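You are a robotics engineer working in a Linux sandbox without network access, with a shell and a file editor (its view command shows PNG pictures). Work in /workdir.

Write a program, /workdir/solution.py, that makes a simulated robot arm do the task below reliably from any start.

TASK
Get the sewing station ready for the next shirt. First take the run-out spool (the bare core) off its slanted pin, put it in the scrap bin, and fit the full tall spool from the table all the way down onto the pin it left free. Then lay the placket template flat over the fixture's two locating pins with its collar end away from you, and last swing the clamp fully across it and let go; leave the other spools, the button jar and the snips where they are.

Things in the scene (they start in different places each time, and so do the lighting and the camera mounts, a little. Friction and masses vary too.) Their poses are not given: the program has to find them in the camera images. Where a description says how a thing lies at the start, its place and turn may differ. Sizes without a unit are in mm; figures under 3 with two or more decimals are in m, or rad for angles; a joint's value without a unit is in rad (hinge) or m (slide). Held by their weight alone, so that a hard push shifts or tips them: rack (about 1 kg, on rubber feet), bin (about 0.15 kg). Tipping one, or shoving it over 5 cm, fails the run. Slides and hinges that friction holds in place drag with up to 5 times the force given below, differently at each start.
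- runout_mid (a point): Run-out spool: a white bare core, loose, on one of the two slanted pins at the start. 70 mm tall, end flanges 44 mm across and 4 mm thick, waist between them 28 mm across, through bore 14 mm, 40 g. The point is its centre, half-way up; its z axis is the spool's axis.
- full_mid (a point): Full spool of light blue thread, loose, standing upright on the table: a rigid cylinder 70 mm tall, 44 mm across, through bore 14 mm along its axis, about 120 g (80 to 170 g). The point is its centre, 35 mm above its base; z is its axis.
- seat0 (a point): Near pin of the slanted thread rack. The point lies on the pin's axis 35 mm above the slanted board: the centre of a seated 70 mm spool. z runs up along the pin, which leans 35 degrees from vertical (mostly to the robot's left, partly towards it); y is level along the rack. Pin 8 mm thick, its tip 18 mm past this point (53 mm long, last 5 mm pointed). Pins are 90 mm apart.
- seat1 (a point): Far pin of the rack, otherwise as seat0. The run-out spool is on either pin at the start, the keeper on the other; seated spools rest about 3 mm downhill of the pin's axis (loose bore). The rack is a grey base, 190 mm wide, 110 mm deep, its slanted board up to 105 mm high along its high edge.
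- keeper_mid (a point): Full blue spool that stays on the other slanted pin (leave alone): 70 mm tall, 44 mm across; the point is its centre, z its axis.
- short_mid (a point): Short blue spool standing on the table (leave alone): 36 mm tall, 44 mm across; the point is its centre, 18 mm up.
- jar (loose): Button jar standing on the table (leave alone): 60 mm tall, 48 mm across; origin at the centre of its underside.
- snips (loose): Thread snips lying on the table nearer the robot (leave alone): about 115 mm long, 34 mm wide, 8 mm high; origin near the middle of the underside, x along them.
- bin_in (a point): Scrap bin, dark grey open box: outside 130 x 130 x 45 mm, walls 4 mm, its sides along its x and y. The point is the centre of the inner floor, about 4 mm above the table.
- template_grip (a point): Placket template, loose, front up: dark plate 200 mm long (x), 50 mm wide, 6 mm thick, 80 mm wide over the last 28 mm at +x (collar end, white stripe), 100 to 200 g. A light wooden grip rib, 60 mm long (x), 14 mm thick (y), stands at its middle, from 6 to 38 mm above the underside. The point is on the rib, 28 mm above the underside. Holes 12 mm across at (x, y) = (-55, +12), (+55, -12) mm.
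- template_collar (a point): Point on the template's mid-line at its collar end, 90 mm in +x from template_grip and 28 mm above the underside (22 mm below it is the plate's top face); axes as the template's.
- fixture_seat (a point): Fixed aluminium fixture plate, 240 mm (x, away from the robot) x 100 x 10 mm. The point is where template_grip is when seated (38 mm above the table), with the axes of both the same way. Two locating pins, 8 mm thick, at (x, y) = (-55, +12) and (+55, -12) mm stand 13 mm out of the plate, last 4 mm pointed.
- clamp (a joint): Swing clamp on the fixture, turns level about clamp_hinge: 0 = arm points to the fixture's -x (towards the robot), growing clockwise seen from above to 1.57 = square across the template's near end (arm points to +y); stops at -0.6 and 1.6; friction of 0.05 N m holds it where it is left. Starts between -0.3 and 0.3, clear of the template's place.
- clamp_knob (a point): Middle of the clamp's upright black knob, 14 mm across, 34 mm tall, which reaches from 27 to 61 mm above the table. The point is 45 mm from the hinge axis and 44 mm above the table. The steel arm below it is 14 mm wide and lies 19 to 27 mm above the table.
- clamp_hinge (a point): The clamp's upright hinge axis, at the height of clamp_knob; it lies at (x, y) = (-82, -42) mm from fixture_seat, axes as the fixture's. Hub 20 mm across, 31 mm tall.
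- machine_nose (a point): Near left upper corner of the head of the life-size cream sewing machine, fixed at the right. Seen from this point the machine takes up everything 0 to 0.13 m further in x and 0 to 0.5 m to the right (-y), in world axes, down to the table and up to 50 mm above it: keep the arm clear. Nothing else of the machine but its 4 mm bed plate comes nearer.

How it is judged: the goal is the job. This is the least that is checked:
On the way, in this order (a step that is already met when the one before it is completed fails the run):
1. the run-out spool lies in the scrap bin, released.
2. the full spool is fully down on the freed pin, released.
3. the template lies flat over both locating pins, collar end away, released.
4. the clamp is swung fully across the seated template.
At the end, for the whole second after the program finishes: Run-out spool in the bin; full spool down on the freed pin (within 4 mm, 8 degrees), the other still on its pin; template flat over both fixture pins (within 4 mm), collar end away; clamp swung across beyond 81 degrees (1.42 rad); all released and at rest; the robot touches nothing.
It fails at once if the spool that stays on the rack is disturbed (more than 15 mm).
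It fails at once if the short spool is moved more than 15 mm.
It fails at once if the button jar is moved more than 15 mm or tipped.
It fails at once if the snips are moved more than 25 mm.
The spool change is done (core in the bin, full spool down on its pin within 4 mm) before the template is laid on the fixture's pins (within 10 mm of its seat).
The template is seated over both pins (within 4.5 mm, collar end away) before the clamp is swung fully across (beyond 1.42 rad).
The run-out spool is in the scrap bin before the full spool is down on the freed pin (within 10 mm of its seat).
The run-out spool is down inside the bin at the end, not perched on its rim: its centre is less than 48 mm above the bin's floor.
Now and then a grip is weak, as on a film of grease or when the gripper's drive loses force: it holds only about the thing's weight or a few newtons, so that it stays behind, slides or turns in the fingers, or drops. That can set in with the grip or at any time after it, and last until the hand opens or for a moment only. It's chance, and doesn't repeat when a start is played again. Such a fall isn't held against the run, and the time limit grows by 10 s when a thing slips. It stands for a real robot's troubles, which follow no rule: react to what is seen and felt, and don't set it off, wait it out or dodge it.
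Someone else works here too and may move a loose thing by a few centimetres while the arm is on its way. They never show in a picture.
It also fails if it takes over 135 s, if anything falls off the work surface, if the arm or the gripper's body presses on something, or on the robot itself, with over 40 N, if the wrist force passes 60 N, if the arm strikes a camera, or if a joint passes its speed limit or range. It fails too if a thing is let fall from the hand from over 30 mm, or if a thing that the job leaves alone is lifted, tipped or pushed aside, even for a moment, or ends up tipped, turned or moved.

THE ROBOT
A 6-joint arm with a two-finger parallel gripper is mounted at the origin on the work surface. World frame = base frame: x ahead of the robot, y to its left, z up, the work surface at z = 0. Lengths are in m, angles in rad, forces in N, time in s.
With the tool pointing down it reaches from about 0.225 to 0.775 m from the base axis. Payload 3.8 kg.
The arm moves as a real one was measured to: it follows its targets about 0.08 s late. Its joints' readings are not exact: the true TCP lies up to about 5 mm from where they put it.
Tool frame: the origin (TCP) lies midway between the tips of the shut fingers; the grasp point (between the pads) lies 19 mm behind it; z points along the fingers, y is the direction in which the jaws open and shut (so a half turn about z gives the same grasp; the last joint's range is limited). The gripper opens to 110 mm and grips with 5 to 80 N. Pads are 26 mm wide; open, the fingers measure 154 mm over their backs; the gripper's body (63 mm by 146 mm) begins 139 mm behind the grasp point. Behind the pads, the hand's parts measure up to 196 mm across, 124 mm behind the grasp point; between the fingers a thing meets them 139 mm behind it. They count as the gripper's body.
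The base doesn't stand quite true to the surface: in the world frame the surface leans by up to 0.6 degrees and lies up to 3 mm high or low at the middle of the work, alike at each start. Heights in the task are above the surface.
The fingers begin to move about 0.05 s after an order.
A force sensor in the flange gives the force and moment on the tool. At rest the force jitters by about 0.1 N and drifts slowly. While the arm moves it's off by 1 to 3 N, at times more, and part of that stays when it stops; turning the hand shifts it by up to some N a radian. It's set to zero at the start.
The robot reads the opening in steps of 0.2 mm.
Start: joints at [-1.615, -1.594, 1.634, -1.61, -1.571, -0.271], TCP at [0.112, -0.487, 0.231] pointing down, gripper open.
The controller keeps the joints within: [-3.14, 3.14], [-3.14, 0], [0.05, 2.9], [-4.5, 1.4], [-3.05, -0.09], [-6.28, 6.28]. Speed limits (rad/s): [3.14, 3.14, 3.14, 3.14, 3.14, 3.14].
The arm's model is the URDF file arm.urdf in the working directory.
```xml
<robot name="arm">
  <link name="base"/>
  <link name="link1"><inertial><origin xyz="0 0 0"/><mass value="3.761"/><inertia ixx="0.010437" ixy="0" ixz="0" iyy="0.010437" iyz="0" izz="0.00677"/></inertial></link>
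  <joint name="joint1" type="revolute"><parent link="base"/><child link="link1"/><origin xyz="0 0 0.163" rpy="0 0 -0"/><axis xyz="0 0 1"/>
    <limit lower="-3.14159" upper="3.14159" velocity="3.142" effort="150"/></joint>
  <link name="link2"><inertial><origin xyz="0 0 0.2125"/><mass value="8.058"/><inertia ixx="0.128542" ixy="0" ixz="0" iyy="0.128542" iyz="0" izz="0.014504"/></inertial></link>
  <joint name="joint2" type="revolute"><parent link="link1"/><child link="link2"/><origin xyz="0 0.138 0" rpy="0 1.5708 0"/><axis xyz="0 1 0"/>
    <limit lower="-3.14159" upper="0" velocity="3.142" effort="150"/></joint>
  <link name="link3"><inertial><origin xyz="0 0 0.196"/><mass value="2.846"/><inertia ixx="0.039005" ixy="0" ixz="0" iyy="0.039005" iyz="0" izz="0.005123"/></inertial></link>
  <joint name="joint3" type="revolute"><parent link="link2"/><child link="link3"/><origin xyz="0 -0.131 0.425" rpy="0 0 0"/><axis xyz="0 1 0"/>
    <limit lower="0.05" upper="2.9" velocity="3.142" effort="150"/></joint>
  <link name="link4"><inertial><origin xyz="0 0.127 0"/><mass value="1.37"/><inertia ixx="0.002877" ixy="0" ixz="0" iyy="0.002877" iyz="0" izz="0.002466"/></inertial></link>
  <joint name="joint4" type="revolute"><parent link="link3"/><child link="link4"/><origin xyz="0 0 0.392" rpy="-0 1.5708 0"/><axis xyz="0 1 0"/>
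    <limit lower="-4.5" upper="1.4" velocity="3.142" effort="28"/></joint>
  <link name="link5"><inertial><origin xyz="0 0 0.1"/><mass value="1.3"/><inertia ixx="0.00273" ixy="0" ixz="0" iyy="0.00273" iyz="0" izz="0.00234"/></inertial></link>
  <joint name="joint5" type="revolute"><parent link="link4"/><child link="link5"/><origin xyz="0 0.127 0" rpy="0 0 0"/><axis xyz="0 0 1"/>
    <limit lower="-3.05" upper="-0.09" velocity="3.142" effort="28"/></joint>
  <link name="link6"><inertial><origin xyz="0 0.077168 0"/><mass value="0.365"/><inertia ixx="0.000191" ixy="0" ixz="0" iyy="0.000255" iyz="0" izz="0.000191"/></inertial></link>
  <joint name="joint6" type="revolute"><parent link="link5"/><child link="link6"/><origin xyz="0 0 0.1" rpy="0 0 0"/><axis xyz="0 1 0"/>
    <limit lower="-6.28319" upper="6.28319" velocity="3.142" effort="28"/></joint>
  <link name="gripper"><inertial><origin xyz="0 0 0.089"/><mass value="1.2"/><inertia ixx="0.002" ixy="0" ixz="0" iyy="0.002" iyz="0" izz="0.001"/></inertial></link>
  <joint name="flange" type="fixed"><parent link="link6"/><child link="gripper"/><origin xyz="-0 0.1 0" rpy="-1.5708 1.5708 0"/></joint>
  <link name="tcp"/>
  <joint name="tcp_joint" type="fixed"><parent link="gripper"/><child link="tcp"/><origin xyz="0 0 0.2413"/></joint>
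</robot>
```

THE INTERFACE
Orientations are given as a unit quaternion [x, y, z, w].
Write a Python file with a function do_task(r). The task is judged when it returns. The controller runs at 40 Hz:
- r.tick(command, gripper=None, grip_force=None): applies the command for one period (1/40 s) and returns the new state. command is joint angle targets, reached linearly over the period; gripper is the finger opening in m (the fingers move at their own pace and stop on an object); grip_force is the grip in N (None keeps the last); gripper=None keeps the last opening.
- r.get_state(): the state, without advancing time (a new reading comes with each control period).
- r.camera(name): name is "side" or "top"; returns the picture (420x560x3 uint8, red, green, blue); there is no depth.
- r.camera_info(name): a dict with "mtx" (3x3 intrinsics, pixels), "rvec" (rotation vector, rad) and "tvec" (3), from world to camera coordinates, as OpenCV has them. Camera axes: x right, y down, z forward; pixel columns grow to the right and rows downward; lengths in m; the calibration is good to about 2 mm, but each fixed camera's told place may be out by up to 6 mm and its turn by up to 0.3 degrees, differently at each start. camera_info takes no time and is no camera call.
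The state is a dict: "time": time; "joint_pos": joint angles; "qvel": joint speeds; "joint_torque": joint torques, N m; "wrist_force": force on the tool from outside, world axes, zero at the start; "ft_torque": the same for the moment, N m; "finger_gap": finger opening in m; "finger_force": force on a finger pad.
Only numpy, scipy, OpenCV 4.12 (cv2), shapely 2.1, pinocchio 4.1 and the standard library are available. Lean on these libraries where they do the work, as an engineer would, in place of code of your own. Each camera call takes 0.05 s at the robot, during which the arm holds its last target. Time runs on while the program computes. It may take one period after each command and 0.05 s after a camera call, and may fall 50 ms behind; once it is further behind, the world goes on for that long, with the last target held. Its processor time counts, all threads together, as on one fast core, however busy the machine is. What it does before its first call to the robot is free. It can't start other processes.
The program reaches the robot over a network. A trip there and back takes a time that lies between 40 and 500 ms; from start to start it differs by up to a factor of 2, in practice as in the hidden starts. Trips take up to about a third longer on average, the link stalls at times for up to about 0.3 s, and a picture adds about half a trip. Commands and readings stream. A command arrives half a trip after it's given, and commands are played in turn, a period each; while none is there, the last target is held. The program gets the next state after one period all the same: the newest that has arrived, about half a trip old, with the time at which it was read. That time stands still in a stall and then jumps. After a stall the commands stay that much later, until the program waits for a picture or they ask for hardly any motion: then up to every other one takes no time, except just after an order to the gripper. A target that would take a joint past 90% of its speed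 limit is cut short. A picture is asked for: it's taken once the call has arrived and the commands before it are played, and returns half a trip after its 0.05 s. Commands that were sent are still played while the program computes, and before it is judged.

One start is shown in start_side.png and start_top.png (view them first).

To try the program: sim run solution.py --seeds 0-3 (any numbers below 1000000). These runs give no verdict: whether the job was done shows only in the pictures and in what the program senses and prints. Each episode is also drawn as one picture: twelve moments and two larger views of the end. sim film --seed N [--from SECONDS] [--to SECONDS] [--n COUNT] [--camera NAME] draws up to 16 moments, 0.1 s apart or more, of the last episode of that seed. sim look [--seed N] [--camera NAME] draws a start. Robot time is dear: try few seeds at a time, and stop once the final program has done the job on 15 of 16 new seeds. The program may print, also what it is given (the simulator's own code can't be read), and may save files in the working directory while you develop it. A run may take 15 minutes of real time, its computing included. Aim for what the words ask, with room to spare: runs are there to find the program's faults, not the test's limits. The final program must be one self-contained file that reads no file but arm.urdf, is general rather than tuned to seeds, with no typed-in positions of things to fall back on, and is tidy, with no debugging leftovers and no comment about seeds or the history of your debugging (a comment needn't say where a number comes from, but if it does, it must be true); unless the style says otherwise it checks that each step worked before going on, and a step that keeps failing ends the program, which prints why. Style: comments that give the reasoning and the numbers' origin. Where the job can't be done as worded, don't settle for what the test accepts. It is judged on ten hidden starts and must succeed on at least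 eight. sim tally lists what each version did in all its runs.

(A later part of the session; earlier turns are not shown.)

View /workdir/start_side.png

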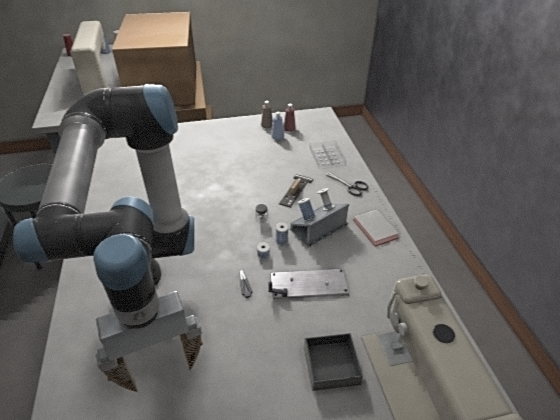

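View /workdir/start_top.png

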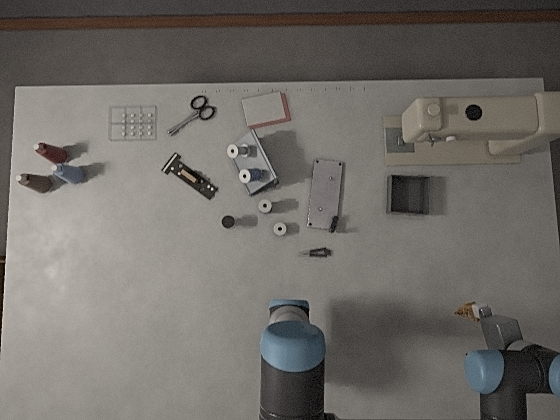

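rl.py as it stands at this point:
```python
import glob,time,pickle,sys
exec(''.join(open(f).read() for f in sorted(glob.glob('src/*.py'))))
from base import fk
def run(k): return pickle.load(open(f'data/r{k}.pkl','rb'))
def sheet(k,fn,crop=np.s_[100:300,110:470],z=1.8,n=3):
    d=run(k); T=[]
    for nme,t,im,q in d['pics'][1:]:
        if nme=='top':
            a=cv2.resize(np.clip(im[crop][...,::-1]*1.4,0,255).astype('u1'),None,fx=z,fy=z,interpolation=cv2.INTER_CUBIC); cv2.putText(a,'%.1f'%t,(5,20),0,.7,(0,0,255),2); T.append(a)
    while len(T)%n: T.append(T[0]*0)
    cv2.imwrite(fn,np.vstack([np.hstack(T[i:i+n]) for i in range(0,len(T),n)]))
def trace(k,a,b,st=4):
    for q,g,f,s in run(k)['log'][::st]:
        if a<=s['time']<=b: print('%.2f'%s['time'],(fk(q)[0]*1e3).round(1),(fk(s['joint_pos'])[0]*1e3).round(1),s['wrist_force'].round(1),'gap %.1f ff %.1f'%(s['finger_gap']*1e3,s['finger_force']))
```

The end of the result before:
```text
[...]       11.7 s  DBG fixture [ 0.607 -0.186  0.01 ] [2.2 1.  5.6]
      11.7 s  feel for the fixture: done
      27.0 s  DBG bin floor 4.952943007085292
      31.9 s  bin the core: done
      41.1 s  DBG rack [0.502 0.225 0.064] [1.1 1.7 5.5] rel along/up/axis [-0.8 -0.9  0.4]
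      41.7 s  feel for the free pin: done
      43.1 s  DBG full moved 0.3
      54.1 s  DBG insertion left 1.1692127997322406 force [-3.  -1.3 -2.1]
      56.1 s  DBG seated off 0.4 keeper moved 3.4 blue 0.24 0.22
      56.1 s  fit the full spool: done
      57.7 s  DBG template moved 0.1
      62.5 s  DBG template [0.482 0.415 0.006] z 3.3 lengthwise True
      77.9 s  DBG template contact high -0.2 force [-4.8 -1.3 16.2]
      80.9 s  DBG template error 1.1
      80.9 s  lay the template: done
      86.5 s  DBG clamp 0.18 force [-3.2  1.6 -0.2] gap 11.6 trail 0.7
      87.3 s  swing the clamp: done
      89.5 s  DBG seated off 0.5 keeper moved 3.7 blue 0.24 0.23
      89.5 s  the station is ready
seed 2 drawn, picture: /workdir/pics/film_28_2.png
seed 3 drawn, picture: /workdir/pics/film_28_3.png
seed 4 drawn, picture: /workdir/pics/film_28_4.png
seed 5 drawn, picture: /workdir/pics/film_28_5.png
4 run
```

```bash
cd /workdir; cat > y.py <<'E'
from rl import *
for k in map(int,sys.argv[1:]):
    d=run(k); V=[(t,View(im,d['info']['top'])) for n,t,im,q in d['pics'] if n=='top']
    fx=find_fixture(V[0][1]); rk,_=find_rack(V[0][1],find_bores(V[0][1],fx)); o=[]
    for t,v in V:
        f=v.lift(find_bores(v,fx),RACK_TOP); e=f[apart(f,rk.kept).argmin()]-rk.kept
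        if np.linalg.norm(e)<.02:o.append('%.0fs(%.1f,%.1f)'%(t,e@rk.along/MM,e@level(rk.yaw+np.pi/2)/MM))
    print(k,*o)
E
python y.py 0 1 2 3 4 5; python -c "
from rl import *
trace(5,34.5,41.5,5);print();trace(5,50,55,5)"
```

View /workdir/pics/film_28_5.png

```text
0 0s(0.0,0.0) 0s(0.1,-0.1) 13s(0.7,-0.5) 21s(0.1,-0.1) 30s(0.1,-0.1) 42s(2.8,0.5) 56s(2.7,0.1) 80s(2.8,0.5) 88s(2.8,0.5) 89s(2.8,0.5) 96s(2.8,0.5) 97s(2.7,0.5) 104s(2.7,0.5) 105s(2.7,0.5) 112s(2.8,0.5)
1 0s(0.0,0.0) 0s(-0.1,0.0) 17s(-0.2,-0.1) 25s(-0.0,-0.0) 33s(0.2,-0.1) 46s(0.8,-0.9) 61s(0.7,-1.0) 63s(1.4,-0.8) 87s(0.7,-0.9) 93s(1.3,-0.7) 101s(1.0,-0.9) 102s(0.9,-0.9) 109s(0.9,-0.8) 111s(1.6,-0.7) 118s(1.5,-0.6)
2 0s(0.0,0.0) 0s(0.1,0.0) 13s(0.0,-0.0) 21s(-0.5,-0.5) 30s(-0.6,-0.5) 43s(0.6,-0.0) 57s(1.3,-0.9) 59s(1.2,-0.9) 83s(1.3,-1.1) 91s(1.3,-0.8)
3 0s(0.0,0.0) 0s(0.1,0.0) 13s(0.0,-0.1) 20s(0.1,0.1) 28s(0.1,0.0) 39s(0.9,0.0) 54s(1.2,-0.5) 55s(1.1,-0.5) 77s(1.2,-0.5) 85s(1.1,-0.5)
4 0s(0.0,0.0) 0s(-0.1,-0.1) 13s(-0.1,-0.2) 21s(-0.0,0.0) 30s(-0.1,-0.1) 41s(1.4,-0.8) 55s(1.9,-1.7) 57s(2.4,-1.6) 78s(2.1,-1.6) 87s(2.0,-1.6)
5 0s(0.0,0.0) 0s(0.1,-0.1) 14s(0.1,0.0) 22s(-0.0,0.0) 31s(0.1,-0.0) 43s(3.5,-1.1) 56s(3.4,-0.8) 57s(3.6,-0.9) 80s(3.6,-0.9) 89s(3.7,-1.0)
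34.58 [502.6 228.9  74.8] [502.3 229.7  76. ] [-2.3 -1.2 -0.7] gap 30.0 ff 0.0
34.71 [502.7 228.7  74.5] [502.4 229.4  75.6] [-2.8 -0.9 -0.7] gap 30.0 ff 0.0
34.83 [502.8 228.4  74.1] [502.5 229.1  75.2] [-2.6 -1.1 -0.6] gap 30.0 ff 0.0
34.96 [502.9 228.2  73.7] [502.6 228.9  74.9] [-2.5 -1.2 -0.4] gap 30.0 ff 0.0
35.08 [503.  228.   73.4] [502.7 228.7  74.5] [-2.8 -1.  -0.6] gap 30.0 ff 0.0
35.20 [503.1 227.7  73. ] [502.8 228.4  74.1] [-2.7 -1.1 -0.9] gap 30.0 ff 0.0
35.33 [503.2 227.4  72.6] [502.9 228.2  73.7] [-2.6 -1.4 -1. ] gap 30.0 ff 0.0
35.46 [503.3 227.2  72.2] [503.  228.   73.4] [-2.6 -0.9 -0.6] gap 30.0 ff 0.0
35.58 [503.4 227.   71.9] [503.1 227.8  73. ] [-3.1 -1.1 -0.3] gap 30.0 ff 0.0
35.71 [503.5 226.8  71.5] [503.2 227.5  72.6] [-2.8 -1.1 -0.4] gap 30.0 ff 0.0
35.83 [503.6 226.5  71.1] [503.3 227.3  72.3] [-2.8 -1.3 -0.6] gap 30.0 ff 0.0
35.96 [503.7 226.3  70.7] [503.4 227.   71.9] [-2.7 -0.7 -0.4] gap 30.0 ff 0.0
36.08 [503.8 226.   70.4] [503.5 226.8  71.5] [-2.4 -0.5 -0.8] gap 30.0 ff 0.0
36.20 [504.  225.8  69.9] [503.6 226.5  71.1] [-2.3 -0.6 -0.5] gap 30.0 ff 0.0
36.33 [504.  225.6  69.6] [503.7 226.3  70.8] [-2.2 -0.5 -0.1] gap 30.0 ff 0.0
36.46 [504.1 225.3  69.3] [503.9 226.1  70.4] [-3.1  0.3  1.1] gap 30.0 ff 1.0
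36.58 [503.8 226.1  70.5] [504.  226.   70.2] [-4.8  1.2  4.1] gap 30.0 ff 2.8
36.71 [502.  230.2  76.9] [504.1 225.9  70. ] [-6.6  2.4  6.5] gap 30.0 ff 4.4
36.83 [501.5 231.3  78.6] [504.2 225.8  69.8] [-8.6  3.8  9.5] gap 30.0 ff 6.1
36.96 [501.5 231.3  78.6] [503.9 226.2  70.5] [-3.3 -0.7  0.1] gap 30.0 ff 0.6
37.08 [501.5 231.3  78.6] [502.1 229.5  75.8] [-2.4 -0.2 -0.3] gap 30.0 ff 0.0
37.20 [501.5 231.3  78.6] [501.7 231.4  78.7] [-2.7 -1.3 -1.3] gap 30.0 ff 0.0
37.33 [501.5 231.3  78.6] [501.5 231.3  78.6] [-2.8 -1.5 -1.5] gap 30.0 ff 0.0
37.46 [501.5 231.3  78.6] [501.5 231.3  78.6] [-3.1 -1.5 -1.3] gap 30.0 ff 0.0
37.58 [501.5 231.3  78.6] [501.5 231.3  78.6] [-2.6 -1.6 -1.3] gap 30.0 ff 0.0
37.71 [501.5 231.3  78.6] [501.5 231.3  78.6] [-2.6 -1.3 -1.1] gap 30.0 ff 0.0
37.83 [501.5 231.3  78.6] [501.5 231.3  78.6] [-2.6 -1.5 -1.6] gap 21.7 ff 0.0
37.96 [501.5 231.3  78.6] [501.4 231.5  78.4] [-4.2  2.6 -5.3] gap 6.3 ff 5.6
38.08 [501.5 231.3  78.6] [501.3 231.4  78.3] [-2.6 -0.2 -3.8] gap 6.3 ff 5.0
38.21 [501.5 231.3  78.6] [501.3 231.4  78.3] [-2.4 -0.4 -3.9] gap 6.3 ff 5.0
38.33 [501.5 231.3  78.6] [501.3 231.4  78.3] [-2.7 -0.2 -3.8] gap 6.3 ff 5.0
38.46 [501.5 231.3  78.6] [501.3 231.4  78.3] [-2.6 -0.1 -3.7] gap 6.3 ff 5.0
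38.58 [501.5 231.3  78.6] [501.3 231.4  78.3] [-2.8 -0.2 -3.8] gap 6.3 ff 5.0
38.70 [501.5 231.3  78.6] [501.5 231.3  78.5] [-2.3 -1.2 -1.1] gap 21.4 ff 0.0
38.83 [501.5 231.4  78.5] [501.5 231.3  78.6] [-2.8 -1.3 -1.3] gap 29.5 ff 0.0
38.96 [501.5 231.4  78.5] [501.5 231.3  78.6] [-2.6 -0.9 -1.4] gap 29.9 ff 0.0
39.08 [501.4 231.6  78.4] [501.5 231.3  78.6] [-2.3 -1.4 -0.8] gap 30.0 ff 0.0
39.21 [501.4 231.7  78.3] [501.5 231.4  78.5] [-3.  -1.5 -0.8] gap 30.0 ff 0.0
39.33 [501.3 231.8  78.2] [501.5 231.4  78.5] [-3.2  0.  -1. ] gap 30.0 ff 0.0
39.46 [501.3 231.9  78.1] [501.4 231.5  78.4] [-3.2 -1.7 -1.3] gap 30.0 ff 0.0
39.58 [501.2 232.   78.1] [501.4 231.7  78.3] [-2.   1.1 -1.6] gap 30.0 ff 0.0
39.71 [501.2 232.   78. ] [501.3 231.8  78.2] [-1.9  1.4 -1.3] gap 30.0 ff 0.0
39.83 [501.2 232.   78. ] [501.3 231.9  78.1] [-2.1  1.5 -3.3] gap 30.0 ff 0.0
39.96 [501.2 232.   78. ] [501.2 232.   78.1] [-1.5  2.  -1.9] gap 30.0 ff 0.0
40.08 [501.2 232.   78. ] [501.2 232.   78. ] [-1.7  1.2 -2.6] gap 30.0 ff 0.0
40.21 [501.2 232.   78. ] [501.2 232.   78. ] [-1.   1.4 -2.9] gap 30.0 ff 0.0
40.33 [501.2 232.   78. ] [501.2 232.   78. ] [-1.2  1.6 -2.4] gap 28.1 ff 0.0
40.46 [501.2 232.   78. ] [501.2 232.   78. ] [-1.2  1.6 -2.4] gap 14.9 ff 0.1
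40.58 [501.2 232.   78. ] [501.  231.9  77.9] [-3.5  0.2 -2.5] gap 6.3 ff 5.0
40.71 [501.2 232.   78. ] [501.  231.9  77.9] [-3.3  0.6 -2.3] gap 6.3 ff 5.0
40.83 [501.2 232.   78. ] [501.  231.9  77.9] [-3.4  0.6 -2.4] gap 6.3 ff 5.0
40.96 [501.2 232.   78. ] [501.  231.9  77.9] [-3.5  0.4 -2.2] gap 6.3 ff 5.0
41.08 [501.2 232.   78. ] [501.  231.9  77.9] [-3.5  0.8 -2.1] gap 6.3 ff 5.0
41.21 [500.3 234.   81.2] [501.  231.9  77.9] [-2.8  1.  -2.3] gap 7.0 ff 2.5
41.33 [494.4 246.8 101.2] [501.2 232.   78. ] [-0.9  1.7 -2.6] gap 27.1 ff 0.0
41.46 [486.1 265.  129.8] [501.2 232.   78. ] [-0.6  1.6 -2.6] gap 29.9 ff 0.0

50.09 [473.7 292.8 173.3] [471.8 296.8 179.5] [-3.5 -1.7 -1.6] gap 42.0 ff 8.0
50.21 [474.7 290.5 169.8] [471.9 296.8 179.5] [-3.7 -1.5 -1.2] gap 42.0 ff 8.0
50.34 [475.2 289.3 167.8] [472.6 295.2 176.9] [-2.8 -0.8 -1.8] gap 42.0 ff 8.0
50.47 [476.1 287.2 164.6] [473.6 292.9 173.4] [-2.8 -1.2 -1.5] gap 42.0 ff 8.0
50.58 [477.1 285.1 161.3] [474.5 290.9 170.3] [-1.9 -1.4 -2.2] gap 42.0 ff 8.0
50.71 [477.7 283.5 158.9] [475.1 289.5 168.1] [-2.7 -0.7 -1.8] gap 42.0 ff 8.0
50.84 [478.7 281.4 155.5] [476.  287.3 164.6] [-2.2 -1.2 -1.5] gap 42.0 ff 8.0
50.97 [479.6 279.3 152.3] [476.9 285.2 161.4] [-3.  -1.3 -1.8] gap 42.0 ff 8.0
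51.09 [480.4 277.5 149.4] [477.7 283.5 158.8] [-2.4 -1.2 -1.6] gap 42.0 ff 8.0
51.22 [481.2 275.8 146.7] [478.6 281.5 155.6] [-2.5 -1.3 -1.3] gap 42.0 ff 8.0
51.34 [482.1 273.6 143.4] [479.5 279.4 152.3] [-2.9 -0.6 -1.4] gap 42.0 ff 8.0
51.47 [482.9 271.7 140.4] [480.3 277.6 149.5] [-3.2 -0.7 -2. ] gap 42.0 ff 8.0
51.59 [483.7 270.  137.8] [481.1 275.8 146.8] [-3.1 -0.6 -1.1] gap 42.0 ff 8.0
51.71 [484.6 267.8 134.4] [481.9 273.9 143.7] [-2.6 -1.2 -1.4] gap 42.0 ff 8.0
51.84 [485.5 265.9 131.3] [482.8 271.8 140.5] [-3.  -0.7 -1.8] gap 42.0 ff 8.0
51.97 [486.2 264.2 128.8] [483.6 270.1 137.8] [-3.  -0.8 -1.2] gap 42.0 ff 8.0
52.09 [487.1 262.3 125.8] [484.5 268.  134.6] [-3.2 -1.6 -0.9] gap 42.0 ff 8.0
52.22 [488.  260.1 122.3] [485.4 266.  131.4] [-3.2 -1.3 -1.5] gap 42.0 ff 8.0
52.34 [488.9 258.2 119.4] [486.1 264.3 128.7] [-2.3 -1.3 -2.1] gap 42.0 ff 8.0
52.47 [489.6 256.4 116.6] [487.  262.4 125.8] [-2.1 -1.1 -2. ] gap 42.0 ff 8.0
52.58 [490.6 254.3 113.3] [487.8 260.4 122.6] [-3.4 -0.9 -2. ] gap 42.0 ff 8.0
52.71 [491.4 252.3 110.2] [488.7 258.4 119.6] [-2.6 -1.1 -2. ] gap 42.0 ff 8.0
52.84 [492.2 250.6 107.5] [489.5 256.6 116.7] [-3.2 -1.1 -0.9] gap 42.0 ff 8.0
52.97 [493.  248.7 104.5] [490.4 254.5 113.5] [-3.2 -1.3 -2.5] gap 42.0 ff 8.0
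53.09 [494.  246.6 101.2] [491.3 252.5 110.4] [-2.7 -1.4 -1.5] gap 42.0 ff 8.0
53.22 [494.8 244.8  98.4] [492.1 250.7 107.6] [-3.1 -1.2 -1. ] gap 42.0 ff 8.0
53.33 [495.6 242.9  95.5] [492.9 249.  104.8] [-2.2 -1.3 -1.3] gap 42.0 ff 8.0
53.47 [496.5 240.9  92.4] [493.8 246.7 101.3] [-3.  -1.7 -1.2] gap 42.0 ff 8.0
53.59 [495.5 243.1  95.8] [495.  245.4  99.3] [-9.7  6.1 14.3] gap 42.0 ff 8.0
53.71 [494.2 246.1 100.5] [495.9 244.   97. ] [-7.4  7.3 13.1] gap 42.2 ff 8.0
53.84 [494.2 246.1 100.5] [497.  241.9  93.8] [-6.6  7.9 13.4] gap 42.2 ff 8.0
53.97 [494.2 246.1 100.5] [495.3 242.9  95.5] [-3.4 -2.5 -3.7] gap 42.2 ff 8.0
54.09 [494.2 246.1 100.5] [494.3 246.2 100.6] [-2.8 -1.2 -2. ] gap 42.2 ff 8.0
54.21 [494.2 246.1 100.5] [494.1 246.2 100.5] [-2.6 -1.2 -2. ] gap 42.2 ff 8.0
54.33 [494.2 246.1 100.5] [494.1 246.1 100.4] [-2.4 -1.1 -1.8] gap 42.2 ff 8.0
54.47 [494.2 246.1 100.5] [494.1 246.1 100.4] [-2.6 -1.2 -1.8] gap 41.2 ff 20.0
54.59 [493.3 248.1 103.6] [494.2 246.1 100.5] [-2.5 -1.3 -0.9] gap 57.1 ff 0.0
54.72 [488.1 260.  122.2] [494.2 246.1 100.5] [-3.  -1.2 -0.7] gap 59.8 ff 0.0
54.84 [481.6 274.7 145.1] [494.2 246.1 100.5] [-2.8 -1.3 -0.8] gap 59.9 ff 0.0
54.84 [479.2 280.2 153.7] [494.2 246.1 100.5] [-2.8 -1.3 -0.8] gap 59.9 ff 0.0
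```

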